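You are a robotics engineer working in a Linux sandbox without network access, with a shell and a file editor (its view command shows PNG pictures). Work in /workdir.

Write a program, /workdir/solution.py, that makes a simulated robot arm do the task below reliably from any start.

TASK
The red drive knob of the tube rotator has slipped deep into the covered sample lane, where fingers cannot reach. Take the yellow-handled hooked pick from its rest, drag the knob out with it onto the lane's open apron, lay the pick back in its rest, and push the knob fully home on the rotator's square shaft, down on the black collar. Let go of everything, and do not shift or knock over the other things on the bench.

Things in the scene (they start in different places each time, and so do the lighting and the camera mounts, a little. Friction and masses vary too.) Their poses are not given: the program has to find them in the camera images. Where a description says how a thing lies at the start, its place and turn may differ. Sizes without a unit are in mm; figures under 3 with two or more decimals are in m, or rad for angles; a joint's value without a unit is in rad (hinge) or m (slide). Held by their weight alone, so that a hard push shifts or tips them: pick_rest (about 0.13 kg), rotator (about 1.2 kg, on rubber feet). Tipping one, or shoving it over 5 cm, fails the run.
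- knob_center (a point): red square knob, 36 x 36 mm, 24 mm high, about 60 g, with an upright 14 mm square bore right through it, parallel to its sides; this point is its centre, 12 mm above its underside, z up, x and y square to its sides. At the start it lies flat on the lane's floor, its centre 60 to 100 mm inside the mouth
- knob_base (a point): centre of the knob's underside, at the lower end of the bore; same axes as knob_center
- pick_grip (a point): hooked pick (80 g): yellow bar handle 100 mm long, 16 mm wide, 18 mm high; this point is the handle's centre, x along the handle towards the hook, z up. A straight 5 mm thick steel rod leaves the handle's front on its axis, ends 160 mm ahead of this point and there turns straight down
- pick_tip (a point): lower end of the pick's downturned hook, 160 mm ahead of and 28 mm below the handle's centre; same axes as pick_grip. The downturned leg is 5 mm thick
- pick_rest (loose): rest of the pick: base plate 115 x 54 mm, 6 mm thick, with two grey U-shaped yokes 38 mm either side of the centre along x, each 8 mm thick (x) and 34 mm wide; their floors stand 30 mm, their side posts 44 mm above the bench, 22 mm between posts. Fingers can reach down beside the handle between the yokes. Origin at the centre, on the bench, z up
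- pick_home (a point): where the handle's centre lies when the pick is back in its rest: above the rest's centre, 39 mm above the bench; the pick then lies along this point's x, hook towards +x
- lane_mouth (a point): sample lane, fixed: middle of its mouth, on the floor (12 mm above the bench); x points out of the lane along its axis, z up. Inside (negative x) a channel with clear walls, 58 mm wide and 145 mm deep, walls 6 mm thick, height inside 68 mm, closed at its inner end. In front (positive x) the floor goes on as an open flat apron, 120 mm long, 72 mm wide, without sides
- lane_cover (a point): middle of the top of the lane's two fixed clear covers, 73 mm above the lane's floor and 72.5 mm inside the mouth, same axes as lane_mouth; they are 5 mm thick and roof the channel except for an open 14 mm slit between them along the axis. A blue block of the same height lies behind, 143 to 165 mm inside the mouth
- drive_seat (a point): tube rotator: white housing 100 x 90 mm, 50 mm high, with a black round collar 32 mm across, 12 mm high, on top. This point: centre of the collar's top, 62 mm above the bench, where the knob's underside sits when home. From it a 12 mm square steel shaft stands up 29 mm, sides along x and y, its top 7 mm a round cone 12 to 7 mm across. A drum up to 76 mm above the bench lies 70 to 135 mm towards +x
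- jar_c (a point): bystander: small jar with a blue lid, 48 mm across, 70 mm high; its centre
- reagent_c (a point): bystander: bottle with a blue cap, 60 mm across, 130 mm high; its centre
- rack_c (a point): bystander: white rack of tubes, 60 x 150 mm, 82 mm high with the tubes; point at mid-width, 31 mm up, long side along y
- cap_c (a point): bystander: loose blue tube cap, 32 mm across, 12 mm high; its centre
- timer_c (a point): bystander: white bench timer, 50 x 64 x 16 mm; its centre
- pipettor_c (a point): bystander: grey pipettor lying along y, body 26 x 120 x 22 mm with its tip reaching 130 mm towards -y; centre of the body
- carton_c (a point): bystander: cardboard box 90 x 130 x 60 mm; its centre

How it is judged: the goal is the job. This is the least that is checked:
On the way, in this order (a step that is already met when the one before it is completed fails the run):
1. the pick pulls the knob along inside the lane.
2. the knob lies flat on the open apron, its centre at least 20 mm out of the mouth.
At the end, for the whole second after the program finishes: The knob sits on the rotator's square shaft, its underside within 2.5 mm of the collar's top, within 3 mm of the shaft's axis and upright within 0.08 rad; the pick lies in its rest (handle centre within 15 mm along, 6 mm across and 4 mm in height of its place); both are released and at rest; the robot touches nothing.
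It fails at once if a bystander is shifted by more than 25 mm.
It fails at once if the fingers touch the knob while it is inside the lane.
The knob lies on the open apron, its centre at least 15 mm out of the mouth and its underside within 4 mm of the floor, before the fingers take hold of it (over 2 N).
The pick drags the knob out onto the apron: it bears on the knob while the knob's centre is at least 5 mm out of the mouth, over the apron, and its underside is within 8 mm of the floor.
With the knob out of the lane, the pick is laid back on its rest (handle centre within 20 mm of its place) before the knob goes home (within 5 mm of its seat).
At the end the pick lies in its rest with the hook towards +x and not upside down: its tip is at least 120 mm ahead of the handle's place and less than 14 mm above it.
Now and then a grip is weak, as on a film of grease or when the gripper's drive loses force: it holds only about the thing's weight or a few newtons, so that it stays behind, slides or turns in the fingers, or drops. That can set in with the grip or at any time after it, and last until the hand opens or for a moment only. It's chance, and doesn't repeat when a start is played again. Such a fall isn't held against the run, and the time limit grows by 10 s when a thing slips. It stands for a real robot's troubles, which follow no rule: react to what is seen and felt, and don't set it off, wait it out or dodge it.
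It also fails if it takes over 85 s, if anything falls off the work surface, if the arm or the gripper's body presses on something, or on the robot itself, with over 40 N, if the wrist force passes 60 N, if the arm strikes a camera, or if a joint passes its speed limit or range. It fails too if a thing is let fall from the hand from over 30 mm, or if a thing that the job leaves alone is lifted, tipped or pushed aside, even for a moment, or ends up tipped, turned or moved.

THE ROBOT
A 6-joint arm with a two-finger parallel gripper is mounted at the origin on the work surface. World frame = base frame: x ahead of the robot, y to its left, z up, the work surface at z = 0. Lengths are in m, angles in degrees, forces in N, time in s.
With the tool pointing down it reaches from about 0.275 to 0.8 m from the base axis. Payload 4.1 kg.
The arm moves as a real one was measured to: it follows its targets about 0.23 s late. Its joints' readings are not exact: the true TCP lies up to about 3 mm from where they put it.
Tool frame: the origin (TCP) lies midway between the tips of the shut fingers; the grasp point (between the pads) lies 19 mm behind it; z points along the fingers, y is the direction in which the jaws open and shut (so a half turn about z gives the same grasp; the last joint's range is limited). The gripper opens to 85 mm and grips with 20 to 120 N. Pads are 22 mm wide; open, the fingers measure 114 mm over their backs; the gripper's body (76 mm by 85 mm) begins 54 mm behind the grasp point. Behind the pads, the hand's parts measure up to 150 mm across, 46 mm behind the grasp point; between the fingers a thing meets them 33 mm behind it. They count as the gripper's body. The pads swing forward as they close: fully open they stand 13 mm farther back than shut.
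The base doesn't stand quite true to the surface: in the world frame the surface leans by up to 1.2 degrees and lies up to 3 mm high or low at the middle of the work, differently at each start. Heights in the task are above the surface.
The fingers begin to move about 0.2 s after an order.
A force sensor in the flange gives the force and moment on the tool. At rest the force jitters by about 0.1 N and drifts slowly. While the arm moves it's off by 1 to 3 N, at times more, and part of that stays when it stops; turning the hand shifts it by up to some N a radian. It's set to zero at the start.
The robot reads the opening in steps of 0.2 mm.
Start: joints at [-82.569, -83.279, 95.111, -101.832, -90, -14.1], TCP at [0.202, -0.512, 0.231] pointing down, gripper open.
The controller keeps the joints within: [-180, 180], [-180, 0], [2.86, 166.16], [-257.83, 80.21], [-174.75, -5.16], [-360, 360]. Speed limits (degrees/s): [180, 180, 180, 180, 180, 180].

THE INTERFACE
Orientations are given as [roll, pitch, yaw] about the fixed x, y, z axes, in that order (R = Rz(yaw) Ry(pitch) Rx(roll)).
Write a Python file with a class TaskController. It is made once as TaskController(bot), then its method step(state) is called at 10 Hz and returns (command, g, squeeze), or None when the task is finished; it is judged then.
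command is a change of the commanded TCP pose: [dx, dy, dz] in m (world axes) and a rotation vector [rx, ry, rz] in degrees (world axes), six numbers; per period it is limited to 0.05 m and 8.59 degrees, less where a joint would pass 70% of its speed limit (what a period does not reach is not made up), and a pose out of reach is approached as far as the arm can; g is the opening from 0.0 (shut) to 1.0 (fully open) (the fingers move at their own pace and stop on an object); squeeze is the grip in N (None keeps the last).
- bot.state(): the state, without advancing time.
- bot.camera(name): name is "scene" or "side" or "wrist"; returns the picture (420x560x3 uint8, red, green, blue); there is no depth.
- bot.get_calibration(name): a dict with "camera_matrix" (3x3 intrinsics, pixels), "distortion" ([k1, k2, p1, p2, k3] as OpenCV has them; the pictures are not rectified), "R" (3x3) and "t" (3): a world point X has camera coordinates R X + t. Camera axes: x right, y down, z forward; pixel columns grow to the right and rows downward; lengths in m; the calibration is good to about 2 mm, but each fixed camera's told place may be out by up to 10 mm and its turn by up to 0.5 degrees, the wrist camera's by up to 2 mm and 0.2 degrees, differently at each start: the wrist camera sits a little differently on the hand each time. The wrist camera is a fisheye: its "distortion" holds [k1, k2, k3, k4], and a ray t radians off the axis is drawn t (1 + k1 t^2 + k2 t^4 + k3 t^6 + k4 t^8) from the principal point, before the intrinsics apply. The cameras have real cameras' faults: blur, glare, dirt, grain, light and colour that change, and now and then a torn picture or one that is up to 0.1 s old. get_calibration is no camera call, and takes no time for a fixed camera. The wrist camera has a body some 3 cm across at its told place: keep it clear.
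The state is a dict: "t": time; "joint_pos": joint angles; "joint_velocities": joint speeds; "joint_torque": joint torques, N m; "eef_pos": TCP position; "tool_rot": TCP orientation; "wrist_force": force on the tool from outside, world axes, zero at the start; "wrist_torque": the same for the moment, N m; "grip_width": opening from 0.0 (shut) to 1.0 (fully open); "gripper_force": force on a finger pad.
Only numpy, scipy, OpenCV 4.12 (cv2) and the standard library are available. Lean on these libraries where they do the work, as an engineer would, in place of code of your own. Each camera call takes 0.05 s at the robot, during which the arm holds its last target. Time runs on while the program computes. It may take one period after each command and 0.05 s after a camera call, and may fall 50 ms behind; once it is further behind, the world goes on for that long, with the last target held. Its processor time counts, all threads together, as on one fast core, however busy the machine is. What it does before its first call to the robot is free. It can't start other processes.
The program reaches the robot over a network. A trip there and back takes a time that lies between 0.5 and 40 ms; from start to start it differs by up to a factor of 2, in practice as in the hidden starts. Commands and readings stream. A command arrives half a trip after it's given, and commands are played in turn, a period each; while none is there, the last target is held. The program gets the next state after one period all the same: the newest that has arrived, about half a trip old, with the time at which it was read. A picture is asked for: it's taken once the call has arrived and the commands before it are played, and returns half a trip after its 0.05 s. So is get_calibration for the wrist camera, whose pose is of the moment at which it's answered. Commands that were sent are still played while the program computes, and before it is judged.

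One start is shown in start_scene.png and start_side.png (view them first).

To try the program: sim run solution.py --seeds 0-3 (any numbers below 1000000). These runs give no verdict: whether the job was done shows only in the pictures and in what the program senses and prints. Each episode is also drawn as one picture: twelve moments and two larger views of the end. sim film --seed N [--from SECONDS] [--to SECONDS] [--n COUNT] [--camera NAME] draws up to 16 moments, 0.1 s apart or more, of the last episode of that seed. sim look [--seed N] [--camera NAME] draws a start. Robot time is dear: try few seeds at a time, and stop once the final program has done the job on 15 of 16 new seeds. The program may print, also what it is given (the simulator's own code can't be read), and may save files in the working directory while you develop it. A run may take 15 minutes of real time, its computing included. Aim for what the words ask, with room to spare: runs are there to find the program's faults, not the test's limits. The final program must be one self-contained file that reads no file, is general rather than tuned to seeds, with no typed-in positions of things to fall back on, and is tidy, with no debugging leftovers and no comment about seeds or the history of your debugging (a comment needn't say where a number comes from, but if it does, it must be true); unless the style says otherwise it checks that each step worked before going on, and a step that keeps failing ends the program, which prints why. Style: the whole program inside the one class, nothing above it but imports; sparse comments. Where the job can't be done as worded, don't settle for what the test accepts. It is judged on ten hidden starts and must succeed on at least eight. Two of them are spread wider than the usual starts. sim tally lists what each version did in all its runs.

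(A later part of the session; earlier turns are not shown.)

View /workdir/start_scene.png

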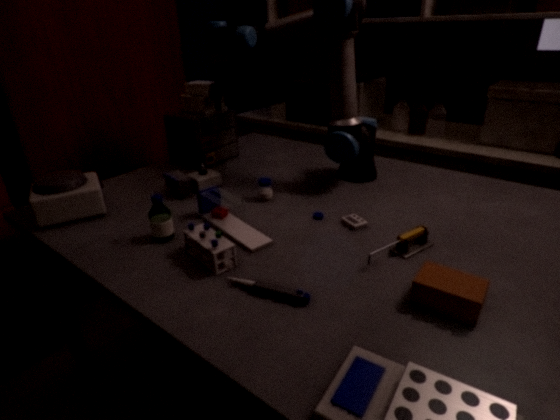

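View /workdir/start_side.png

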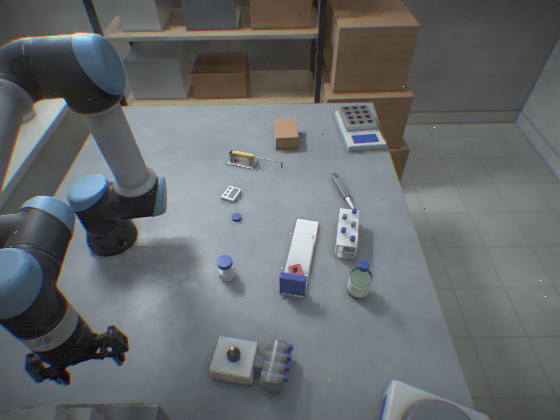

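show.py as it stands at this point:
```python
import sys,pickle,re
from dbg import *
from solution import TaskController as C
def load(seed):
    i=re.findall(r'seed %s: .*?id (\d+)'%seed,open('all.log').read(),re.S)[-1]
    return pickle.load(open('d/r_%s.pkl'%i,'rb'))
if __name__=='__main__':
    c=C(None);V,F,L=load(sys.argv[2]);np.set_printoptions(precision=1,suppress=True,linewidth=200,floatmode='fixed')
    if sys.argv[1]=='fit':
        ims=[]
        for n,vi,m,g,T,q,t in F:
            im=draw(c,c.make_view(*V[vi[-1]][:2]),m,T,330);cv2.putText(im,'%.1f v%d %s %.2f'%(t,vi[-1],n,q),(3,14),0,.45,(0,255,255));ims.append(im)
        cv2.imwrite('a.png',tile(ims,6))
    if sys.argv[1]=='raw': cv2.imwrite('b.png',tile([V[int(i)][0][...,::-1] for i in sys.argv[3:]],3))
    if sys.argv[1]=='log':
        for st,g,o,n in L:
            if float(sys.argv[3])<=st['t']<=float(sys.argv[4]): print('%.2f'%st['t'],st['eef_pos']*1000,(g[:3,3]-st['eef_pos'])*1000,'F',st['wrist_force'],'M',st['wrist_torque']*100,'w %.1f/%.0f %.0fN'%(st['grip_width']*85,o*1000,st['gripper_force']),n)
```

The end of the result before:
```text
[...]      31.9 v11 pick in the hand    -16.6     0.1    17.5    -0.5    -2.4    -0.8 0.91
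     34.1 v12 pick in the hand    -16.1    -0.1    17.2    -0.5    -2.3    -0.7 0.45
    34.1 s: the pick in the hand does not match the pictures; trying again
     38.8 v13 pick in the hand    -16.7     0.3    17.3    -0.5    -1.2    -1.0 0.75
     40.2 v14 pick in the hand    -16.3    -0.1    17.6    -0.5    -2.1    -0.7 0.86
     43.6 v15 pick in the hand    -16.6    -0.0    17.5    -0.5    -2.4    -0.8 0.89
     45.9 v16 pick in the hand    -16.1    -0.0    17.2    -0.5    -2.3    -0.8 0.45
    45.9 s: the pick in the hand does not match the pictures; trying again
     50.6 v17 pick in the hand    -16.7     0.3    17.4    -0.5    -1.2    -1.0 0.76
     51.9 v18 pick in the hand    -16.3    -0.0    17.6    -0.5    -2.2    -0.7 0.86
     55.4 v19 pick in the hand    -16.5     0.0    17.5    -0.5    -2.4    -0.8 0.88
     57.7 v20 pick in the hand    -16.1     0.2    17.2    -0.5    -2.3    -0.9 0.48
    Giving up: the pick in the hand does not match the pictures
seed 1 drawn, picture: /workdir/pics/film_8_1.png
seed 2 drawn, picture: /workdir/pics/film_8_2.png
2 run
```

```bash
cd /workdir; cp a.png c.png; python3 show.py fit 2; python3 show.py raw 1 0 5 7 8 9 14; python3 show.py log 1 11 35
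```

View /workdir/c.png

View /workdir/b.png

View /workdir/a.png

```text
11.04 [400.2 204.8  89.7] [15.5  1.7 -8.6] F [1.9 5.2 0.4] M [4.2 0.9 9.9] w 40.0/40 0N fetch_knob/take_pick/move
11.14 [401.7 204.8  88.8] [ 27.1   1.4 -15.8] F [ 1.7  5.5 -0.1] M [2.8 5.7 9.7] w 40.0/40 0N fetch_knob/take_pick/move
11.24 [406.5 204.8  86.0] [ 32.8   1.3 -19.5] F [1.2 6.0 0.5] M [3.1 5.6 8.5] w 40.0/40 0N fetch_knob/take_pick/move
11.34 [415.0 204.7  81.0] [ 28.4   1.3 -16.9] F [1.5 7.0 0.6] M [3.3 1.7 9.6] w 40.0/40 0N fetch_knob/take_pick/move
11.44 [425.0 204.4  74.8] [ 18.4   1.5 -12.8] F [ 1.8  4.2 -0.7] M [ 3.4 -4.6  8.7] w 40.0/40 0N fetch_knob/take_pick/move
11.54 [433.2 204.2  69.5] [ 10.1   1.7 -13.0] F [1.5 5.0 0.2] M [ 2.6 -7.6 10.5] w 40.0/40 0N fetch_knob/take_pick/move
11.64 [438.2 204.1  65.7] [  5.2   1.9 -17.2] F [2.1 4.8 0.2] M [ 3.5 -4.6  9.8] w 40.0/40 0N fetch_knob/take_pick/move
11.74 [440.6 204.1  61.7] [  2.7   1.9 -22.1] F [2.6 5.0 0.4] M [ 3.1 -3.5  9.5] w 40.0/40 0N fetch_knob/take_pick/move
11.84 [441.7 204.1  56.2] [  1.7   1.9 -24.6] F [1.8 4.5 1.5] M [ 2.3 -2.7  8.4] w 40.0/40 0N fetch_knob/take_pick/move
11.94 [442.2 204.1  49.1] [  1.2   1.9 -23.1] F [2.6 4.8 0.8] M [ 1.7 -1.8  9.3] w 40.0/40 0N fetch_knob/take_pick/move
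12.04 [442.3 204.0  41.4] [  1.0   1.9 -17.4] F [2.9 5.3 0.2] M [ 2.6 -2.0  9.4] w 40.0/40 0N fetch_knob/take_pick/move
12.14 [442.4 204.1  34.2] [  1.0   1.9 -10.2] F [ 2.3  6.0 -0.4] M [ 4.1 -2.0 10.0] w 40.0/40 0N fetch_knob/take_pick/settle
12.24 [442.4 204.0  29.1] [ 1.0  2.0 -5.1] F [1.9 5.9 0.7] M [ 2.5 -1.8 10.5] w 40.0/40 0N fetch_knob/take_pick/settle
12.34 [442.3 204.0  26.1] [ 1.1  2.0 -2.1] F [2.5 4.9 0.1] M [ 2.6 -2.0 10.5] w 40.0/40 0N fetch_knob/take_pick/settle
12.44 [442.3 204.0  24.8] [ 1.0  2.0 -0.7] F [2.1 5.0 0.8] M [ 2.5 -2.5  9.4] w 40.0/40 0N fetch_knob/take_pick/settle
12.54 [442.3 204.0  24.2] [ 1.0  1.9 -0.2] F [1.7 5.5 0.8] M [ 2.8 -1.7  9.4] w 40.0/40 0N fetch_knob/take_pick/settle
12.64 [442.3 204.0  23.9] [1.0 1.9 0.1] F [1.7 5.6 1.0] M [ 2.9 -3.1  9.7] w 40.0/40 0N fetch_knob/take_pick/settle
12.74 [442.3 204.0  23.8] [1.0 2.0 0.2] F [1.7 5.4 1.2] M [ 3.0 -2.6  9.9] w 40.0/40 0N fetch_knob/take_pick/settle
12.84 [442.3 204.0  23.8] [1.0 1.9 0.3] F [1.9 5.8 0.8] M [ 2.1 -2.2  9.3] w 40.0/40 0N fetch_knob/take_pick/settle
12.94 [442.4 204.0  23.8] [1.0 2.0 0.3] F [1.8 5.6 1.0] M [ 1.5 -1.9 10.2] w 40.0/40 0N fetch_knob/take_pick/settle
13.04 [442.3 204.0  23.7] [1.0 1.9 0.3] F [1.8 5.7 1.0] M [ 2.9 -2.4 10.1] w 40.0/40 0N fetch_knob/take_pick/settle
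13.14 [442.4 204.0  23.8] [1.0 2.0 0.3] F [1.8 5.6 1.2] M [ 2.9 -2.2  9.9] w 40.0/0 0N fetch_knob/take_pick/grasp/wait
13.24 [442.3 204.0  23.7] [1.0 1.9 0.3] F [1.8 5.4 1.1] M [ 2.9 -2.3  9.3] w 40.0/0 0N fetch_knob/take_pick/grasp/wait
13.34 [442.3 204.0  23.7] [1.0 1.9 0.3] F [1.8 5.9 1.1] M [ 2.2 -2.7 10.2] w 40.0/0 0N fetch_knob/take_pick/grasp/wait
13.44 [442.3 204.1  23.7] [1.0 1.9 0.3] F [1.7 5.5 0.8] M [ 2.9 -2.9  9.7] w 27.9/0 0N fetch_knob/take_pick/grasp/wait
13.54 [442.5 204.0  23.9] [0.9 1.9 0.1] F [1.9 5.5 7.0] M [1.2 6.4 7.8] w 14.5/0 89N fetch_knob/take_pick/grasp
13.64 [442.6 204.1  24.0] [0.8 1.9 0.0] F [2.1 5.7 3.7] M [ 5.6 -3.6  7.7] w 14.5/0 87N fetch_knob/take_pick/check_pick/look/settle
13.74 [442.6 204.1  24.0] [0.8 1.9 0.0] F [2.3 5.6 3.8] M [ 4.8 -3.9  7.4] w 14.5/0 87N fetch_knob/take_pick/check_pick/look/settle
13.84 [442.6 204.1  24.0] [0.8 1.9 0.0] F [2.1 5.6 3.5] M [ 5.1 -4.2  7.5] w 14.5/0 87N fetch_knob/take_pick/check_pick/look/settle
13.94 [442.6 204.1  24.0] [0.8 1.9 0.0] F [2.2 5.7 3.6] M [ 5.9 -4.1  8.4] w 14.5/0 87N fetch_knob/take_pick/check_pick/look/settle
14.04 [442.5 204.1  23.9] [0.8 1.9 0.1] F [2.2 5.7 3.8] M [ 5.9 -4.1  7.8] w 14.5/0 87N fetch_knob/take_pick/check_pick/look/settle
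14.14 [442.5 204.1  23.9] [0.8 1.9 0.1] F [1.9 5.7 3.7] M [ 5.4 -3.2  7.7] w 14.5/0 87N fetch_knob/take_pick/check_pick/look/settle
14.24 [442.5 204.1  24.0] [0.8 1.9 0.1] F [2.1 5.9 3.7] M [ 5.7 -4.4  7.7] w 14.5/0 87N fetch_knob/take_pick/check_pick/look/settle
14.34 [442.5 204.1  23.9] [0.8 1.9 0.1] F [2.0 5.9 3.8] M [ 4.3 -4.5  7.8] w 14.5/0 87N fetch_knob/take_pick/check_pick/look/settle
14.44 [442.6 204.0  24.0] [0.8 1.9 0.1] F [1.9 5.7 3.4] M [ 5.6 -3.9  7.3] w 14.5/0 87N fetch_knob/take_pick/check_pick/look/settle
14.54 [442.5 204.1  23.9] [0.8 1.9 0.1] F [2.2 5.8 3.9] M [ 5.4 -4.1  6.9] w 14.5/0 87N fetch_knob/take_pick/check_pick/look/settle
14.64 [442.5 204.1  23.9] [0.8 1.9 5.1] F [2.0 5.8 3.8] M [ 5.3 -4.0  7.3] w 14.5/0 87N fetch_knob/take_pick/move
14.82 [442.5 204.0  24.0] [ 0.9  1.9 15.1] F [2.1 5.4 0.1] M [ 4.5 -5.6  9.8] w 14.5/0 87N fetch_knob/take_pick/move
14.92 [442.2 204.0  25.4] [ 1.1  2.0 18.6] F [ 1.6  6.1 -1.0] M [ 3.8 -1.1 10.6] w 14.5/0 87N fetch_knob/take_pick/move
15.02 [442.2 204.0  30.2] [ 1.1  2.0 13.9] F [ 2.0  4.2 -0.9] M [ 3.0 -0.6  9.7] w 14.5/0 87N fetch_knob/take_pick/check_pick/look/settle
15.12 [442.4 204.0  36.1] [1.0 1.9 7.9] F [ 1.4  4.8 -0.5] M [ 3.0 -1.1  8.2] w 14.5/0 87N fetch_knob/take_pick/check_pick/look/settle
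15.22 [442.4 204.1  40.2] [0.9 1.9 3.9] F [ 1.8  5.4 -1.6] M [ 3.7 -0.5  9.4] w 14.5/0 87N fetch_knob/take_pick/check_pick/look/settle
15.32 [442.4 204.0  42.2] [1.0 2.0 1.8] F [ 2.2  5.9 -1.8] M [ 3.8  0.9 10.7] w 14.5/0 87N fetch_knob/take_pick/check_pick/look/settle
15.42 [442.3 204.0  43.0] [1.0 1.9 1.0] F [ 2.4  5.2 -1.0] M [ 3.4 -0.7 10.1] w 14.5/0 87N fetch_knob/take_pick/check_pick/look/settle
15.52 [442.3 204.0  43.4] [1.0 1.9 0.6] F [ 2.4  5.4 -1.3] M [3.4 0.6 8.7] w 14.5/0 87N fetch_knob/take_pick/check_pick/look/settle
15.62 [442.3 204.0  43.6] [1.0 2.0 0.4] F [ 2.2  5.2 -1.4] M [ 2.9 -0.3  9.3] w 14.5/0 87N fetch_knob/take_pick/check_pick/look/settle
15.72 [442.3 204.0  43.6] [1.1 1.9 0.4] F [ 2.3  5.3 -1.5] M [ 4.3 -0.6  9.6] w 14.5/0 87N fetch_knob/take_pick/check_pick/look/settle
15.82 [442.3 204.0  43.7] [1.1 2.0 0.3] F [ 2.3  5.2 -1.6] M [3.2 0.5 9.4] w 14.5/0 87N fetch_knob/take_pick/check_pick/look/settle
15.92 [442.3 204.0  43.7] [1.1 2.0 0.4] F [ 2.1  5.5 -1.4] M [ 2.7 -0.3  9.6] w 14.5/0 87N fetch_knob/take_pick/check_pick/look/settle
16.02 [442.3 204.0  43.7] [1.0 1.9 7.1] F [ 2.2  5.3 -1.4] M [ 3.5 -0.8  9.7] w 14.5/0 87N fetch_knob/travel/move
16.19 [442.2 204.0  43.8] [ 1.2  1.9 24.8] F [ 1.9  5.2 -1.8] M [2.7 0.1 9.0] w 14.5/0 87N fetch_knob/travel/move
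16.29 [442.1 204.0  46.1] [ 1.2  2.0 44.4] F [ 2.2  5.9 -1.8] M [ 3.1  0.9 10.2] w 14.5/0 87N fetch_knob/travel/move
16.39 [442.3 204.0  54.0] [ 1.1  2.0 54.2] F [ 2.4  5.8 -2.1] M [3.0 0.0 9.9] w 14.5/0 87N fetch_knob/travel/move
16.49 [442.6 204.0  68.2] [ 0.8  2.0 46.8] F [ 1.5  5.4 -1.8] M [ 3.0 -0.7 11.0] w 14.5/0 87N fetch_knob/travel/move
16.59 [442.9 204.1  85.0] [ 0.1  1.2 30.0] F [ 1.6  6.1 -0.7] M [ 3.7 -2.0 10.7] w 14.5/0 87N fetch_knob/travel/move
16.69 [443.0 204.1  99.2] [-1.2 -0.6 15.8] F [2.9 4.9 0.1] M [ 3.3 -1.2  9.6] w 14.5/0 87N fetch_knob/travel/move
16.79 [442.7 203.9 107.7] [-2.8 -3.2  7.3] F [ 2.0  5.3 -0.7] M [ 4.4 -0.3  9.6] w 14.5/0 87N fetch_knob/travel/move
16.89 [441.9 203.0 111.7] [-4.5 -6.1  3.3] F [ 2.9  5.3 -0.8] M [ 4.9 -1.0  9.4] w 14.5/0 87N fetch_knob/travel/move
16.99 [440.6 201.3 113.4] [-6.1 -8.8  1.6] F [ 1.7  5.1 -0.0] M [ 4.8 -2.2  9.4] w 14.5/0 87N fetch_knob/travel/move
17.09 [438.9 198.7 114.1] [ -7.4 -10.9   0.9] F [ 2.3  4.9 -1.4] M [ 5.1 -1.2  9.4] w 14.5/0 87N fetch_knob/travel/move
17.19 [436.6 195.3 114.5] [ -8.3 -12.2   0.5] F [ 2.5  5.7 -2.6] M [ 4.8 -2.5  9.5] w 14.5/0 87N fetch_knob/travel/move
17.29 [433.9 191.3 114.6] [ -8.5 -12.5   0.4] F [ 2.8  2.7 -1.2] M [ 2.6 -1.8  5.8] w 14.5/0 87N fetch_knob/travel/move
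17.39 [431.1 186.8 114.7] [ -8.1 -11.9   0.3] F [ 1.9  1.4 -2.3] M [ 1.3 -3.1  5.1] w 14.5/0 87N fetch_knob/travel/move
17.49 [428.1 182.4 114.7] [ -7.1 -10.3   0.3] F [ 2.3  1.5 -1.2] M [ 0.8 -0.8  4.6] w 14.5/0 87N fetch_knob/travel/move
17.59 [425.4 178.1 114.7] [-5.5 -7.9  0.3] F [ 1.3  2.3 -1.1] M [-1.0 -0.8  4.3] w 14.5/0 87N fetch_knob/travel/move
17.69 [422.9 174.5 114.7] [-3.5 -4.8  0.3] F [ 1.3  2.1 -1.0] M [-0.3 -1.0  1.9] w 14.5/0 87N fetch_knob/travel/move
17.79 [421.0 171.5 114.7] [-1.5 -1.9 -5.1] F [ 1.0  0.8 -0.8] M [-2.9 -0.4  1.3] w 14.5/0 87N fetch_knob/travel/move
17.89 [419.7 169.6 114.6] [ -0.3   0.0 -19.0] F [1.0 1.1 0.0] M [-2.2  1.0  0.6] w 14.5/0 87N fetch_knob/travel/move
17.99 [419.1 168.5 112.7] [  0.4   1.1 -34.5] F [-0.2  0.3 -0.2] M [-1.3  1.5 -0.0] w 14.5/0 87N fetch_knob/travel/move
18.09 [419.0 168.1 106.4] [  0.5   1.6 -42.3] F [ 1.0 -0.5  0.3] M [-1.0  0.4  0.2] w 14.5/0 87N fetch_knob/travel/move
18.19 [419.0 167.9  95.0] [  0.5   1.7 -36.3] F [0.9 0.2 0.9] M [-2.1 -1.2  0.4] w 14.5/0 87N fetch_knob/travel/move
18.29 [418.9 167.7  81.6] [  0.6   1.9 -22.8] F [ 0.5  0.2 -1.5] M [-0.7 -0.8 -0.0] w 14.5/0 87N fetch_knob/check_pick/look/settle
18.39 [418.6 167.7  70.4] [  0.8   1.9 -11.7] F [ 1.0  0.0 -1.3] M [-1.5 -0.8 -0.4] w 14.5/0 87N fetch_knob/check_pick/look/settle
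18.49 [418.5 167.7  63.8] [ 1.0  1.9 -5.1] F [-0.8  0.4 -0.6] M [-0.8 -1.4 -0.1] w 14.5/0 87N fetch_knob/check_pick/look/settle
18.59 [418.4 167.7  60.8] [ 1.1  1.9 -2.0] F [-0.2  0.4 -1.2] M [-1.4 -0.5  0.6] w 14.5/0 87N fetch_knob/check_pick/look/settle
18.69 [418.4 167.7  59.4] [ 1.1  2.0 -0.7] F [ 0.6 -0.2 -0.6] M [-1.7 -1.2 -0.2] w 14.5/0 87N fetch_knob/check_pick/look/settle
18.79 [418.4 167.7  58.8] [ 1.0  2.0 -0.1] F [ 0.1 -0.1 -0.8] M [ 0.2 -1.4  0.3] w 14.5/0 87N fetch_knob/check_pick/look/settle
18.89 [418.4 167.7  58.6] [1.0 1.9 0.1] F [ 0.2 -0.3 -0.7] M [-1.7 -0.8  1.5] w 14.5/0 87N fetch_knob/check_pick/look/settle
18.99 [418.4 167.7  58.5] [1.1 2.0 0.3] F [ 0.5 -0.2 -0.7] M [-1.8 -1.4  0.6] w 14.5/0 87N fetch_knob/check_pick/look/settle
19.09 [418.4 167.7  58.4] [1.1 1.9 0.3] F [ 0.3 -0.5 -0.6] M [-1.3 -0.1  1.0] w 14.5/0 87N fetch_knob/check_pick/look/settle
19.19 [418.4 167.7  58.4] [1.1 1.9 0.3] F [ 0.4 -0.3 -0.6] M [-0.9  0.0  0.7] w 14.5/0 87N fetch_knob/check_pick/look/settle
19.29 [418.4 167.6  58.4] [1.6 0.5 0.3] F [ 0.4 -0.3 -0.8] M [-0.5 -1.0  0.2] w 14.5/0 87N fetch_knob/move
19.47 [418.4 167.6  58.4] [ 3.3 -4.0  0.2] F [ 0.2 -0.6 -0.6] M [-0.1  0.2  0.6] w 14.5/0 87N fetch_knob/move
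19.57 [418.6 167.1  58.4] [  5.9 -10.7   0.2] F [ 0.1 -0.2 -0.7] M [2.2 0.3 0.5] w 14.5/0 87N fetch_knob/move
19.67 [419.4 165.1  58.4] [  8.7 -18.1   0.1] F [-1.1  0.2 -0.6] M [ 4.1  1.5 -0.6] w 14.5/0 87N fetch_knob/move
19.77 [421.0 161.0  58.3] [ 11.4 -25.2  -0.0] F [ 0.1 -0.2 -1.2] M [5.0 0.9 0.2] w 14.5/0 87N fetch_knob/move
19.87 [423.5 154.5  58.2] [ 13.6 -31.0  -0.1] F [ 0.1  0.2 -1.2] M [4.7 1.3 0.2] w 14.5/0 87N fetch_knob/move
19.97 [426.8 146.0  58.1] [ 15.0 -35.1  -0.1] F [-0.1  1.0 -0.6] M [ 2.9  1.3 -0.4] w 14.5/0 87N fetch_knob/move
20.07 [430.8 135.7  58.0] [ 15.7 -37.1  -0.2] F [-1.8 -0.0 -0.4] M [2.8 0.6 0.1] w 14.5/0 87N fetch_knob/move
20.17 [435.3 124.2  57.9] [ 15.5 -36.8  -0.2] F [-0.3  0.8 -0.2] M [ 0.0 -0.1 -0.5] w 14.5/0 87N fetch_knob/move
20.27 [439.9 112.2  57.7] [ 14.5 -34.3  -0.1] F [ 1.3  1.3 -1.3] M [-1.2 -0.0  0.2] w 14.5/0 87N fetch_knob/move
20.37 [444.3 100.5  57.5] [ 12.8 -29.7  -0.1] F [ 0.0 -0.2 -0.4] M [-1.9 -0.8  0.0] w 14.5/0 87N fetch_knob/move
20.47 [448.5  89.5  57.4] [ 10.4 -23.2   0.0] F [ 0.6 -0.4 -1.8] M [-4.6 -2.4 -0.2] w 14.5/0 87N fetch_knob/move
20.57 [452.0  80.0  57.3] [  7.4 -15.3   0.1] F [-0.0 -0.7 -0.8] M [-5.2 -2.5  0.7] w 14.5/0 87N fetch_knob/move
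20.67 [454.8  72.7  57.2] [ 4.6 -7.9  0.2] F [-0.3 -0.4 -0.5] M [-7.5 -3.7  0.2] w 14.5/0 87N fetch_knob/check_pick/look/settle
20.77 [456.6  67.7  57.1] [ 2.8 -2.9  0.3] F [-0.3 -0.5 -0.7] M [-6.3 -2.3 -1.0] w 14.5/0 87N fetch_knob/check_pick/look/settle
20.87 [457.6  65.0  57.1] [ 1.8 -0.2  0.3] F [-0.3 -0.6 -1.3] M [-2.9 -1.9 -0.1] w 14.5/0 87N fetch_knob/check_pick/look/settle
20.97 [458.0  63.8  57.1] [1.4 1.0 0.3] F [-0.0  0.2 -1.0] M [-2.5 -1.4  0.1] w 14.5/0 87N fetch_knob/check_pick/look/settle
21.07 [458.2  63.2  57.1] [1.2 1.6 0.3] F [-0.1  0.2 -0.7] M [-1.6 -1.3 -0.1] w 14.5/0 87N fetch_knob/check_pick/look/settle
21.17 [458.3  63.0  57.0] [1.1 1.8 0.4] F [-0.0  0.1 -0.9] M [-1.6 -0.8 -0.3] w 14.5/0 87N fetch_knob/check_pick/look/settle
21.27 [458.3  62.9  57.1] [1.1 1.9 0.3] F [ 0.4 -0.1 -1.1] M [-0.6 -1.0 -0.0] w 14.5/0 87N fetch_knob/check_pick/look/settle
21.37 [458.3  62.9  57.0] [1.1 1.9 0.4] F [ 0.3  0.1 -1.0] M [-1.6 -0.4 -0.3] w 14.5/0 87N fetch_knob/check_pick/look/settle
21.47 [458.3  62.8  57.1] [1.1 1.9 0.3] F [ 0.0  0.0 -1.1] M [-0.6 -2.1 -0.0] w 14.5/0 87N fetch_knob/check_pick/look/settle
21.57 [458.3  62.8  57.1] [1.1 1.9 0.3] F [-0.1 -0.1 -0.9] M [-1.3 -0.6  0.4] w 14.5/0 87N fetch_knob/check_pick/look/settle
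21.67 [458.3  62.8  57.0] [ 1.4  1.2 -0.4] F [-0.1  0.0 -0.8] M [-0.6 -1.5  0.5] w 14.5/0 87N fetch_knob/move
21.84 [458.4  62.8  57.1] [ 2.0 -0.5 -2.3] F [-0.2  0.3 -0.7] M [ 0.5 -0.4  0.5] w 14.5/0 87N fetch_knob/move
21.94 [458.4  62.6  56.8] [ 2.5 -2.0 -3.8] F [-0.3  0.1 -1.0] M [ 1.7  0.0 -0.6] w 14.5/0 87N fetch_knob/move
22.04 [458.7  61.9  55.9] [ 2.5 -1.9 -3.7] F [ 0.2  0.2 -1.0] M [-1.6 -1.0 -0.2] w 14.5/0 87N fetch_knob/move
22.14 [459.2  60.6  54.6] [ 2.0 -0.6 -2.3] F [ 0.4  0.6 -1.6] M [-8.0 -7.4  1.5] w 14.5/0 87N fetch_knob/settle
22.24 [459.6  59.4  53.2] [ 1.6  0.6 -1.0] F [ 0.9  0.1 -0.8] M [-11.2  -8.6   1.7] w 14.5/0 87N fetch_knob/settle
22.34 [459.9  58.5  52.5] [ 1.3  1.4 -0.3] F [-0.1 -0.1 -0.7] M [-14.1  -6.7   0.6] w 14.5/0 87N fetch_knob/settle
22.44 [460.0  58.2  52.1] [1.2 1.7 0.1] F [ 0.3 -0.0 -0.8] M [-14.8  -6.7  -0.9] w 14.5/0 87N fetch_knob/settle
22.54 [460.1  58.1  52.0] [1.1 1.8 0.2] F [-0.1  0.3 -0.7] M [-15.2  -5.8   0.7] w 14.5/0 87N fetch_knob/settle
22.64 [460.1  58.1  51.9] [1.1 1.9 0.3] F [-0.4  0.1 -0.6] M [-15.3  -6.1  -0.9] w 14.5/0 87N fetch_knob/settle
22.74 [460.1  58.0  51.9] [1.1 1.9 0.3] F [-0.1  0.0 -0.9] M [-15.8  -6.9   0.6] w 14.5/0 87N fetch_knob/settle
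22.84 [460.2  58.0  51.9] [1.1 1.9 0.3] F [-0.1  0.4 -0.6] M [-15.1  -6.4   0.7] w 14.5/0 87N fetch_knob/settle
22.94 [460.2  58.0  51.9] [1.1 1.9 0.3] F [ 0.0  0.6 -0.9] M [-13.8  -5.5   0.2] w 14.5/0 87N fetch_knob/settle
23.04 [460.2  58.1  51.9] [1.1 1.9 0.3] F [-0.2  0.4 -0.9] M [-15.3  -5.3  -0.1] w 14.5/0 87N fetch_knob/settle
23.14 [460.2  58.0  51.9] [0.7 2.8 0.4] F [-0.1  0.5 -0.6] M [-15.3  -5.8   0.4] w 14.5/0 87N fetch_knob/move
23.24 [460.1  58.1  51.9] [-0.2  5.3  0.6] F [-0.1  0.2 -0.7] M [-16.8  -5.6  -0.1] w 14.5/0 87N fetch_knob/move
23.34 [460.0  58.3  51.9] [-1.7  9.2  0.9] F [-0.5 -0.1 -0.8] M [-21.3  -8.4  -0.1] w 14.5/0 87N fetch_knob/move
23.44 [459.6  59.5  52.0] [-3.4 13.8  1.2] F [ 0.2 -0.3 -1.3] M [-20.4  -9.7  -0.2] w 14.5/0 87N fetch_knob/move
23.54 [458.7  61.9  52.2] [-5.2 18.6  1.6] F [ 0.2 -0.0 -1.4] M [-20.8  -8.8   1.1] w 14.5/0 87N fetch_knob/move
23.64 [457.3  65.7  52.5] [-6.9 23.1  1.9] F [-0.2 -1.4 -1.6] M [-35.7 -15.1   2.3] w 14.5/0 87N fetch_knob/move
23.74 [455.4  71.0  52.9] [-8.6 27.3  2.2] F [ 0.0 -1.5 -1.5] M [-26.7 -11.8   0.6] w 14.5/0 87N fetch_knob/move
23.84 [452.8  77.7  53.3] [-9.9 30.9  2.5] F [ 0.5 -1.7 -1.2] M [-28.4 -11.5   1.4] w 14.5/0 87N fetch_knob/move
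23.94 [449.9  85.6  54.0] [-11.2  33.9   2.6] F [ 1.1 -0.5 -1.5] M [-27.5 -11.9   1.3] w 14.5/0 87N fetch_knob/move
24.04 [446.5  94.7  54.6] [-12.0  36.2   2.9] F [ 0.8 -0.3 -1.7] M [-28.7 -11.1   1.0] w 14.5/0 87N fetch_knob/move
24.14 [442.8 104.6  55.3] [-12.6  37.7   3.0] F [-0.7  0.0 -0.9] M [-29.9 -11.2   0.3] w 14.5/0 87N fetch_knob/move
24.24 [438.9 115.3  56.1] [-12.9  38.5   3.0] F [ 0.8 -1.3 -1.0] M [-30.2 -13.0   1.8] w 14.5/0 87N fetch_knob/move
24.34 [434.8 126.3  56.9] [-12.9  38.4   3.0] F [ 1.0 -3.0 -1.3] M [-30.8 -11.0   0.6] w 14.5/0 87N fetch_knob/move
24.44 [430.5 137.5  57.8] [-12.6  37.5   3.0] F [ 0.6 -1.1 -1.3] M [-30.9 -12.1   0.2] w 14.5/0 87N fetch_knob/move
24.54 [426.4 148.7  58.6] [-12.0  35.8   2.8] F [ 1.0 -1.5 -2.7] M [-30.0 -12.2   0.7] w 14.5/0 87N fetch_knob/move
24.64 [422.3 159.5  59.4] [-11.0  33.3   2.7] F [ 0.5 -0.5 -2.5] M [-31.5 -12.8   2.1] w 14.5/0 87N fetch_knob/move
24.74 [418.4 169.8  60.2] [-9.8 30.2  2.4] F [ 1.1 -0.2 -2.7] M [-32.2 -13.7   1.2] w 14.5/0 87N fetch_knob/move
24.84 [414.8 179.3  60.9] [-8.4 26.4  2.1] F [-0.1 -0.8 -1.8] M [-33.4 -13.5   0.4] w 14.5/0 87N fetch_knob/move
24.94 [411.5 187.8  61.5] [-6.7 22.1  1.8] F [ 0.7 -0.3 -2.6] M [-31.9 -13.5   1.7] w 14.5/0 87N fetch_knob/move
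25.04 [408.8 195.1  62.0] [-4.9 17.4  1.5] F [ 0.4 -0.9 -1.5] M [-33.8 -13.8   1.4] w 14.5/0 87N fetch_knob/move
25.14 [406.4 201.1  62.5] [-2.9 12.3  1.1] F [ 1.2 -0.6 -1.0] M [-34.0 -14.8   1.0] w 14.5/0 87N fetch_knob/move
25.24 [404.7 205.6  62.8] [-0.5  5.9  0.7] F [ 0.2 -0.9 -1.3] M [-34.1 -13.0   1.5] w 14.5/0 87N fetch_knob/move
25.34 [403.6 208.5  63.0] [0.6 3.0 0.5] F [ 0.2 -0.5 -1.8] M [-32.9 -15.3  -0.2] w 14.5/0 87N fetch_knob/settle
25.44 [403.2 209.5  63.1] [1.1 2.0 0.4] F [ 0.2 -0.9 -1.7] M [-36.9 -15.2   1.2] w 14.5/0 87N fetch_knob/settle
25.54 [403.1 209.6  63.2] [1.1 1.9 0.4] F [ 0.4 -1.0 -2.1] M [-37.6 -16.5   1.4] w 14.5/0 87N fetch_knob/settle
25.64 [403.2 209.5  63.2] [1.0 1.9 0.3] F [ 0.6 -1.0 -1.9] M [-36.7 -17.6   1.5] w 14.5/0 87N fetch_knob/settle
25.74 [403.2 209.5  63.2] [1.1 2.0 0.3] F [ 0.4 -0.9 -1.9] M [-36.8 -16.7   1.4] w 14.5/0 87N fetch_knob/settle
25.84 [403.1 209.5  63.2] [1.1 2.0 0.4] F [ 0.6 -0.8 -2.1] M [-35.9 -15.7   1.0] w 14.5/0 87N fetch_knob/settle
25.94 [403.2 209.5  63.2] [1.1 2.0 0.3] F [ 0.5 -0.7 -1.7] M [-35.2 -16.4   2.7] w 14.5/0 87N fetch_knob/settle
26.04 [403.2 209.5  63.3] [1.0 2.0 0.3] F [ 0.5 -0.9 -1.9] M [-35.5 -15.9   1.9] w 14.5/0 87N fetch_knob/settle
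26.14 [403.2 209.5  63.2] [1.0 2.0 0.3] F [ 0.6 -0.9 -2.1] M [-36.2 -16.0   2.0] w 14.5/0 87N fetch_knob/settle
26.24 [403.2 209.5  63.2] [1.1 2.0 0.3] F [ 0.6 -0.8 -2.0] M [-35.7 -15.8   1.9] w 14.5/0 87N fetch_knob/settle
26.34 [403.2 209.5  63.2] [1.0 2.1 2.4] F [ 0.6 -0.6 -1.7] M [-36.6 -16.7   1.7] w 14.5/0 87N fetch_knob/move
26.44 [403.1 209.5  63.3] [0.9 2.6 7.5] F [ 0.5 -0.9 -2.2] M [-35.5 -16.2   1.5] w 14.5/0 87N fetch_knob/move
26.54 [403.1 209.5  64.0] [ 0.7  3.0 11.9] F [ 0.2 -1.2 -2.7] M [-35.3 -15.8   1.7] w 14.5/0 87N fetch_knob/move
26.64 [403.0 209.6  66.2] [ 0.8  3.1 11.8] F [ 0.4 -0.7 -1.5] M [-32.8 -13.2   1.1] w 14.5/0 87N fetch_knob/move
26.74 [402.9 210.0  69.8] [0.9 2.7 8.2] F [-0.3 -1.0 -1.3] M [-24.1 -10.6   0.7] w 14.5/0 87N fetch_knob/check_pick/look/settle
26.84 [402.8 210.4  73.5] [1.0 2.3 4.6] F [-0.7 -0.4 -1.2] M [-17.0  -7.7  -0.5] w 14.5/0 87N fetch_knob/check_pick/look/settle
26.94 [402.8 210.6  75.7] [1.0 2.1 2.3] F [-0.3  0.1 -1.5] M [-14.5  -6.9  -0.1] w 14.5/0 87N fetch_knob/check_pick/look/settle
27.04 [402.7 210.7  76.9] [1.0 2.0 1.2] F [-0.0  0.1 -1.3] M [-14.3  -6.7   0.9] w 14.5/0 87N fetch_knob/check_pick/look/settle
27.14 [402.7 210.8  77.3] [1.1 1.9 0.7] F [ 0.2 -0.5 -1.7] M [-15.3  -6.2   0.8] w 14.5/0 87N fetch_knob/check_pick/look/settle
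27.24 [402.7 210.7  77.5] [1.1 2.0 0.5] F [ 0.2 -0.3 -1.6] M [-15.0  -6.7   1.2] w 14.5/0 87N fetch_knob/check_pick/look/settle
27.34 [402.7 210.7  77.6] [1.1 2.0 0.4] F [ 0.3 -0.4 -1.7] M [-14.9  -7.2   0.3] w 14.5/0 87N fetch_knob/check_pick/look/settle
27.44 [402.7 210.7  77.6] [1.1 2.0 0.4] F [ 0.1 -0.3 -1.8] M [-14.4  -6.7   0.1] w 14.5/0 87N fetch_knob/check_pick/look/settle
27.54 [402.7 210.7  77.7] [1.0 2.0 0.3] F [ 0.5 -0.4 -1.9] M [-15.5  -6.0  -0.0] w 14.5/0 87N fetch_knob/check_pick/look/settle
27.64 [402.7 210.7  77.7] [1.1 2.0 0.3] F [ 0.2 -0.4 -2.1] M [-14.6  -7.0   0.2] w 14.5/0 87N fetch_knob/check_pick/look/settle
27.74 [402.7 210.7  77.7] [1.1 2.0 5.8] F [ 0.0 -0.6 -1.5] M [-14.6  -6.8   0.8] w 14.5/0 87N return_pick/travel/move
27.92 [402.6 210.7  77.8] [ 1.1  2.0 18.7] F [-0.2 -0.5 -2.2] M [-14.3  -5.3   0.1] w 14.5/0 87N return_pick/travel/move
28.02 [402.6 210.7  79.6] [ 1.1  2.0 30.0] F [ 0.3 -0.2 -1.9] M [-16.8  -7.4   0.9] w 14.5/0 87N return_pick/travel/move
28.12 [402.7 210.7  85.5] [ 1.1  2.0 29.5] F [ 0.8  0.1 -1.6] M [-15.5  -7.3   0.1] w 14.5/0 87N return_pick/travel/move
28.22 [402.9 210.7  95.0] [ 1.6  1.8 20.0] F [ 0.5  0.7 -1.2] M [-13.9  -8.3   1.0] w 14.5/0 87N return_pick/travel/move
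28.32 [403.0 210.8 104.2] [ 3.6  1.4 10.8] F [ 0.5 -0.8 -1.0] M [-13.8  -5.9   0.6] w 14.5/0 87N return_pick/travel/move
28.42 [403.2 210.7 109.8] [6.8 0.8 5.2] F [-0.1 -1.0 -1.1] M [-14.9  -4.6  -0.6] w 14.5/0 87N return_pick/travel/move
28.52 [404.1 210.5 112.6] [10.5  0.2  2.4] F [ 0.8 -0.3 -0.4] M [-14.1  -4.8   1.2] w 14.5/0 87N return_pick/travel/move
28.62 [406.0 210.1 113.8] [13.7 -0.4  1.2] F [-0.3 -0.2 -1.5] M [-12.6  -5.1   1.6] w 14.5/0 87N return_pick/travel/move
28.72 [409.0 209.6 114.3] [16.3 -0.8  0.7] F [ 0.2  0.4 -0.8] M [-11.1  -4.8   1.2] w 14.5/0 87N return_pick/travel/move
28.82 [413.0 208.8 114.5] [17.8 -1.1  0.5] F [ 1.4  1.4 -1.3] M [-10.3  -6.6   2.5] w 14.5/0 87N return_pick/travel/move
28.92 [417.8 207.9 114.6] [18.3 -1.2  0.4] F [ 0.5  0.9 -0.9] M [-8.1 -6.7  2.9] w 14.5/0 87N return_pick/travel/move
29.02 [423.0 207.0 114.7] [17.5 -1.0  0.3] F [ 2.5  1.9 -1.4] M [-5.6 -7.0  4.9] w 14.5/0 87N return_pick/travel/move
29.12 [428.3 206.0 114.6] [15.7 -0.7  0.4] F [ 2.9  3.1 -1.6] M [-3.4 -7.6  5.8] w 14.5/0 87N return_pick/travel/move
29.22 [433.3 205.1 114.7] [12.8 -0.2  0.3] F [ 0.3  4.3 -1.8] M [-1.0 -8.4  6.1] w 14.5/0 87N return_pick/travel/move
29.32 [437.7 204.3 114.7] [9.2 0.5 0.3] F [ 1.4  3.3 -1.0] M [ 0.4 -5.8  7.7] w 14.5/0 87N return_pick/travel/move
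29.42 [441.1 203.7 114.7] [ 5.7  1.1 -5.9] F [ 2.7  5.3 -1.0] M [ 0.7 -6.2  8.4] w 14.5/0 87N return_pick/travel/move
29.52 [443.5 203.2 114.5] [  3.4   1.6 -22.2] F [ 2.3  5.4 -1.0] M [ 2.3 -6.6  9.6] w 14.5/0 87N return_pick/travel/move
29.62 [444.9 203.1 112.4] [  2.0   1.7 -40.3] F [ 2.5  5.0 -0.1] M [ 2.9 -5.2  8.9] w 14.5/0 87N return_pick/travel/move
29.72 [445.6 203.0 105.0] [  1.2   1.8 -49.3] F [2.3 5.3 0.7] M [ 1.7 -4.4  8.2] w 14.5/0 87N return_pick/travel/move
29.82 [446.1 203.0  91.8] [  0.7   1.8 -42.3] F [ 2.0  5.4 -0.7] M [ 3.1 -3.6  9.9] w 14.5/0 87N return_pick/travel/move
29.92 [446.2 202.9  76.1] [  0.6   1.9 -26.6] F [ 1.8  3.8 -0.6] M [ 2.8 -5.4  9.6] w 14.5/0 87N return_pick/check_pick/look/settle
30.02 [446.0 202.9  63.1] [  0.8   1.9 -13.6] F [ 2.9  5.3 -1.4] M [ 2.7 -5.4  9.0] w 14.5/0 87N return_pick/check_pick/look/settle
30.12 [445.8 202.8  55.4] [ 1.0  2.0 -5.9] F [ 1.6  5.5 -0.9] M [ 2.5 -4.7  9.9] w 14.5/0 87N return_pick/check_pick/look/settle
30.22 [445.8 202.8  51.9] [ 1.0  2.0 -2.4] F [ 2.4  6.0 -1.2] M [ 3.4 -2.7 10.8] w 14.5/0 87N return_pick/check_pick/look/settle
30.32 [445.8 202.8  50.3] [ 1.1  2.0 -0.8] F [ 2.1  5.8 -0.9] M [ 3.5 -3.7  9.5] w 14.5/0 87N return_pick/check_pick/look/settle
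30.42 [445.7 202.8  49.6] [ 1.1  2.0 -0.1] F [ 2.6  6.0 -0.9] M [ 3.3 -4.0 10.9] w 14.5/0 87N return_pick/check_pick/look/settle
30.52 [445.7 202.8  49.4] [1.1 2.0 0.1] F [ 2.5  5.9 -0.8] M [ 3.7 -3.5 11.2] w 14.5/0 87N return_pick/check_pick/look/settle
30.62 [445.7 202.9  49.2] [1.1 1.9 0.3] F [ 2.5  5.9 -0.5] M [ 3.5 -3.4 10.7] w 14.5/0 87N return_pick/check_pick/look/settle
30.72 [445.7 202.8  49.2] [1.1 2.0 0.3] F [ 2.7  6.2 -0.6] M [ 4.1 -4.1 11.2] w 14.5/0 87N return_pick/check_pick/look/settle
30.82 [445.7 202.9  49.2] [1.1 1.9 0.3] F [ 2.5  6.1 -0.8] M [ 3.4 -3.6 11.2] w 14.5/0 87N return_pick/check_pick/look/settle
30.92 [445.7 202.9  49.2] [ 1.1  2.0 -0.6] F [ 2.7  6.0 -0.6] M [ 2.8 -3.5 10.9] w 14.5/0 87N return_pick/move
31.09 [445.8 202.9  49.1] [ 1.0  1.9 -3.1] F [ 2.6  6.2 -0.5] M [ 3.5 -4.9 10.6] w 14.5/0 87N return_pick/move
31.19 [445.8 202.8  48.8] [ 1.0  1.9 -6.7] F [ 2.6  6.1 -0.7] M [ 3.9 -4.2 11.2] w 14.5/0 87N return_pick/move
31.29 [445.8 202.8  47.7] [  0.9   1.9 -10.1] F [ 2.4  5.6 -0.2] M [ 2.9 -4.4  9.8] w 14.5/0 87N return_pick/move
31.39 [445.8 202.8  45.4] [  0.9   1.9 -12.4] F [2.0 5.6 0.1] M [ 3.6 -3.9  8.9] w 14.5/0 87N return_pick/move
31.49 [445.8 202.8  42.0] [  0.9   1.9 -12.9] F [ 1.9  5.2 -0.5] M [ 2.2 -2.8  8.3] w 14.5/0 87N return_pick/move
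31.59 [445.7 202.8  38.0] [  0.9   1.9 -11.5] F [ 2.0  5.5 -0.7] M [ 2.3 -4.6 10.2] w 14.5/0 87N return_pick/move
31.69 [445.7 202.8  34.0] [ 0.9  1.9 -8.4] F [ 1.5  5.1 -1.5] M [ 3.3 -3.7 10.1] w 14.5/0 87N return_pick/move
31.79 [445.6 202.7  30.4] [ 1.0  1.9 -4.7] F [ 1.8  5.1 -0.4] M [ 2.3 -3.7  9.7] w 14.5/0 87N return_pick/settle
31.89 [445.6 202.7  27.9] [ 1.1  2.0 -2.2] F [ 2.1  5.6 -0.9] M [ 2.9 -3.6 10.3] w 14.5/0 87N return_pick/settle
31.99 [445.5 202.7  26.4] [ 1.1  2.0 -0.8] F [ 1.9  5.6 -0.7] M [ 3.0 -4.2 10.7] w 14.5/0 87N return_pick/settle
32.09 [445.6 202.7  25.8] [ 1.1  2.0 -0.1] F [ 2.0  5.7 -0.6] M [ 3.0 -4.5  8.8] w 14.5/0 87N return_pick/settle
32.19 [445.6 202.7  25.5] [1.1 1.9 0.1] F [ 2.1  5.3 -0.5] M [ 2.9 -3.1  9.5] w 14.5/0 87N return_pick/settle
32.29 [445.6 202.7  25.4] [1.1 1.9 0.2] F [ 2.1  5.3 -0.4] M [ 3.4 -3.1  9.5] w 14.5/0 87N return_pick/settle
32.39 [445.6 202.7  25.4] [1.1 2.0 0.3] F [ 2.2  5.4 -0.5] M [ 2.2 -4.2  9.6] w 14.5/0 87N return_pick/settle
32.49 [445.6 202.7  25.3] [1.1 2.0 0.3] F [ 1.9  5.7 -0.5] M [ 2.8 -3.0  9.6] w 14.5/0 87N return_pick/settle
32.59 [445.6 202.7  25.3] [1.1 2.0 0.3] F [ 1.8  5.4 -0.7] M [ 2.6 -3.9  9.7] w 14.5/0 87N return_pick/settle
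32.69 [445.6 202.8  25.3] [1.1 1.9 0.3] F [ 1.8  5.2 -0.5] M [ 3.0 -3.5  9.2] w 14.5/0 87N return_pick/settle
32.79 [445.6 202.7  25.3] [1.1 2.0 0.3] F [ 1.7  5.5 -0.5] M [ 2.2 -3.6  9.2] w 14.5/40 87N return_pick/release
32.89 [445.6 202.7  25.3] [1.1 2.0 0.3] F [ 2.0  5.5 -0.2] M [ 2.1 -4.1  9.5] w 14.5/40 87N return_pick/release
32.99 [445.6 202.7  25.3] [1.1 2.0 0.3] F [ 1.8  5.7 -0.3] M [ 3.3 -4.0 10.2] w 14.5/40 87N return_pick/release
33.09 [445.6 202.7  25.4] [1.0 1.9 0.3] F [1.8 5.2 0.4] M [ 2.7 -3.7 10.0] w 26.5/40 0N return_pick/release
33.19 [445.6 202.8  25.3] [1.0 1.9 6.8] F [1.9 5.4 0.4] M [ 2.2 -3.6  8.7] w 39.5/40 0N return_pick/travel/move
33.29 [445.6 202.7  25.5] [ 1.1  1.9 22.4] F [2.0 5.2 0.3] M [ 2.6 -3.6  8.6] w 40.0/40 0N return_pick/travel/move
33.39 [445.5 202.7  27.6] [ 1.1  2.0 35.9] F [ 2.0  4.9 -1.5] M [ 3.4 -3.4  8.8] w 40.0/40 0N return_pick/travel/move
33.49 [445.6 202.7  34.8] [ 1.1  2.0 35.2] F [ 1.3  5.9 -0.6] M [ 3.6 -2.2 10.1] w 40.0/40 0N return_pick/travel/move
33.59 [445.8 202.8  46.1] [-3.8  2.1 25.8] F [ 1.1  6.1 -0.2] M [ 3.5 -3.4  9.2] w 40.0/40 0N return_pick/travel/move
33.69 [445.9 202.8  57.1] [-16.0   2.6  19.8] F [3.1 6.6 1.2] M [ 2.5 -5.8  9.5] w 40.0/40 0N return_pick/travel/move
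33.79 [444.3 202.9  64.7] [-29.2   3.1  18.4] F [ 3.1  5.2 -0.1] M [  2.6 -10.3   9.3] w 40.0/40 0N return_pick/travel/move
33.89 [438.6 203.1  70.2] [-35.6   3.5  17.9] F [ 2.8  4.7 -0.0] M [  2.8 -10.2   8.9] w 40.0/40 0N return_pick/travel/move
33.99 [428.9 203.5  75.8] [-30.5   3.2  14.2] F [3.4 3.9 0.7] M [ 3.3 -5.3  9.2] w 40.0/40 0N return_pick/travel/move
34.09 [417.4 204.1  81.3] [-19.1   2.7   8.7] F [1.4 5.3 0.1] M [ 3.7  1.5 10.2] w 40.0/40 0N return_pick/look/settle
34.19 [407.9 204.4  85.5] [-9.6  2.3  4.5] F [ 0.9  4.8 -0.2] M [ 3.9  6.0 10.1] w 40.0/40 0N return_pick/look/settle
34.29 [402.2 204.7  87.9] [-3.8  2.1  2.1] F [1.6 4.8 0.3] M [3.7 3.1 9.0] w 40.0/40 0N return_pick/look/settle
34.39 [399.5 204.8  89.0] [-1.2  2.0  1.0] F [1.5 5.1 0.0] M [ 2.3 -0.2  9.6] w 40.0/40 0N return_pick/look/settle
34.49 [398.3 204.8  89.4] [0.1 2.0 0.6] F [1.9 5.2 0.2] M [3.1 0.0 9.5] w 40.0/40 0N return_pick/look/settle
34.59 [397.7 204.8  89.6] [0.6 1.9 0.4] F [2.1 5.2 0.4] M [ 2.5 -1.9  9.8] w 40.0/40 0N return_pick/look/settle
34.69 [397.5 204.8  89.7] [0.8 2.0 0.3] F [2.1 5.3 0.4] M [ 2.9 -1.6  9.3] w 40.0/40 0N return_pick/look/settle
34.79 [397.4 204.8  89.7] [1.0 1.9 0.3] F [2.2 5.2 0.3] M [ 2.7 -1.5  9.3] w 40.0/40 0N return_pick/look/settle
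34.89 [397.4 204.8  89.7] [1.0 1.9 0.3] F [2.1 5.1 0.3] M [ 3.7 -1.8  9.8] w 40.0/40 0N return_pick/look/settle
34.99 [397.4 204.8  89.7] [1.0 2.0 0.3] F [2.2 5.1 0.3] M [ 2.8 -1.6  9.5] w 40.0/40 0N return_pick/look/settle
```

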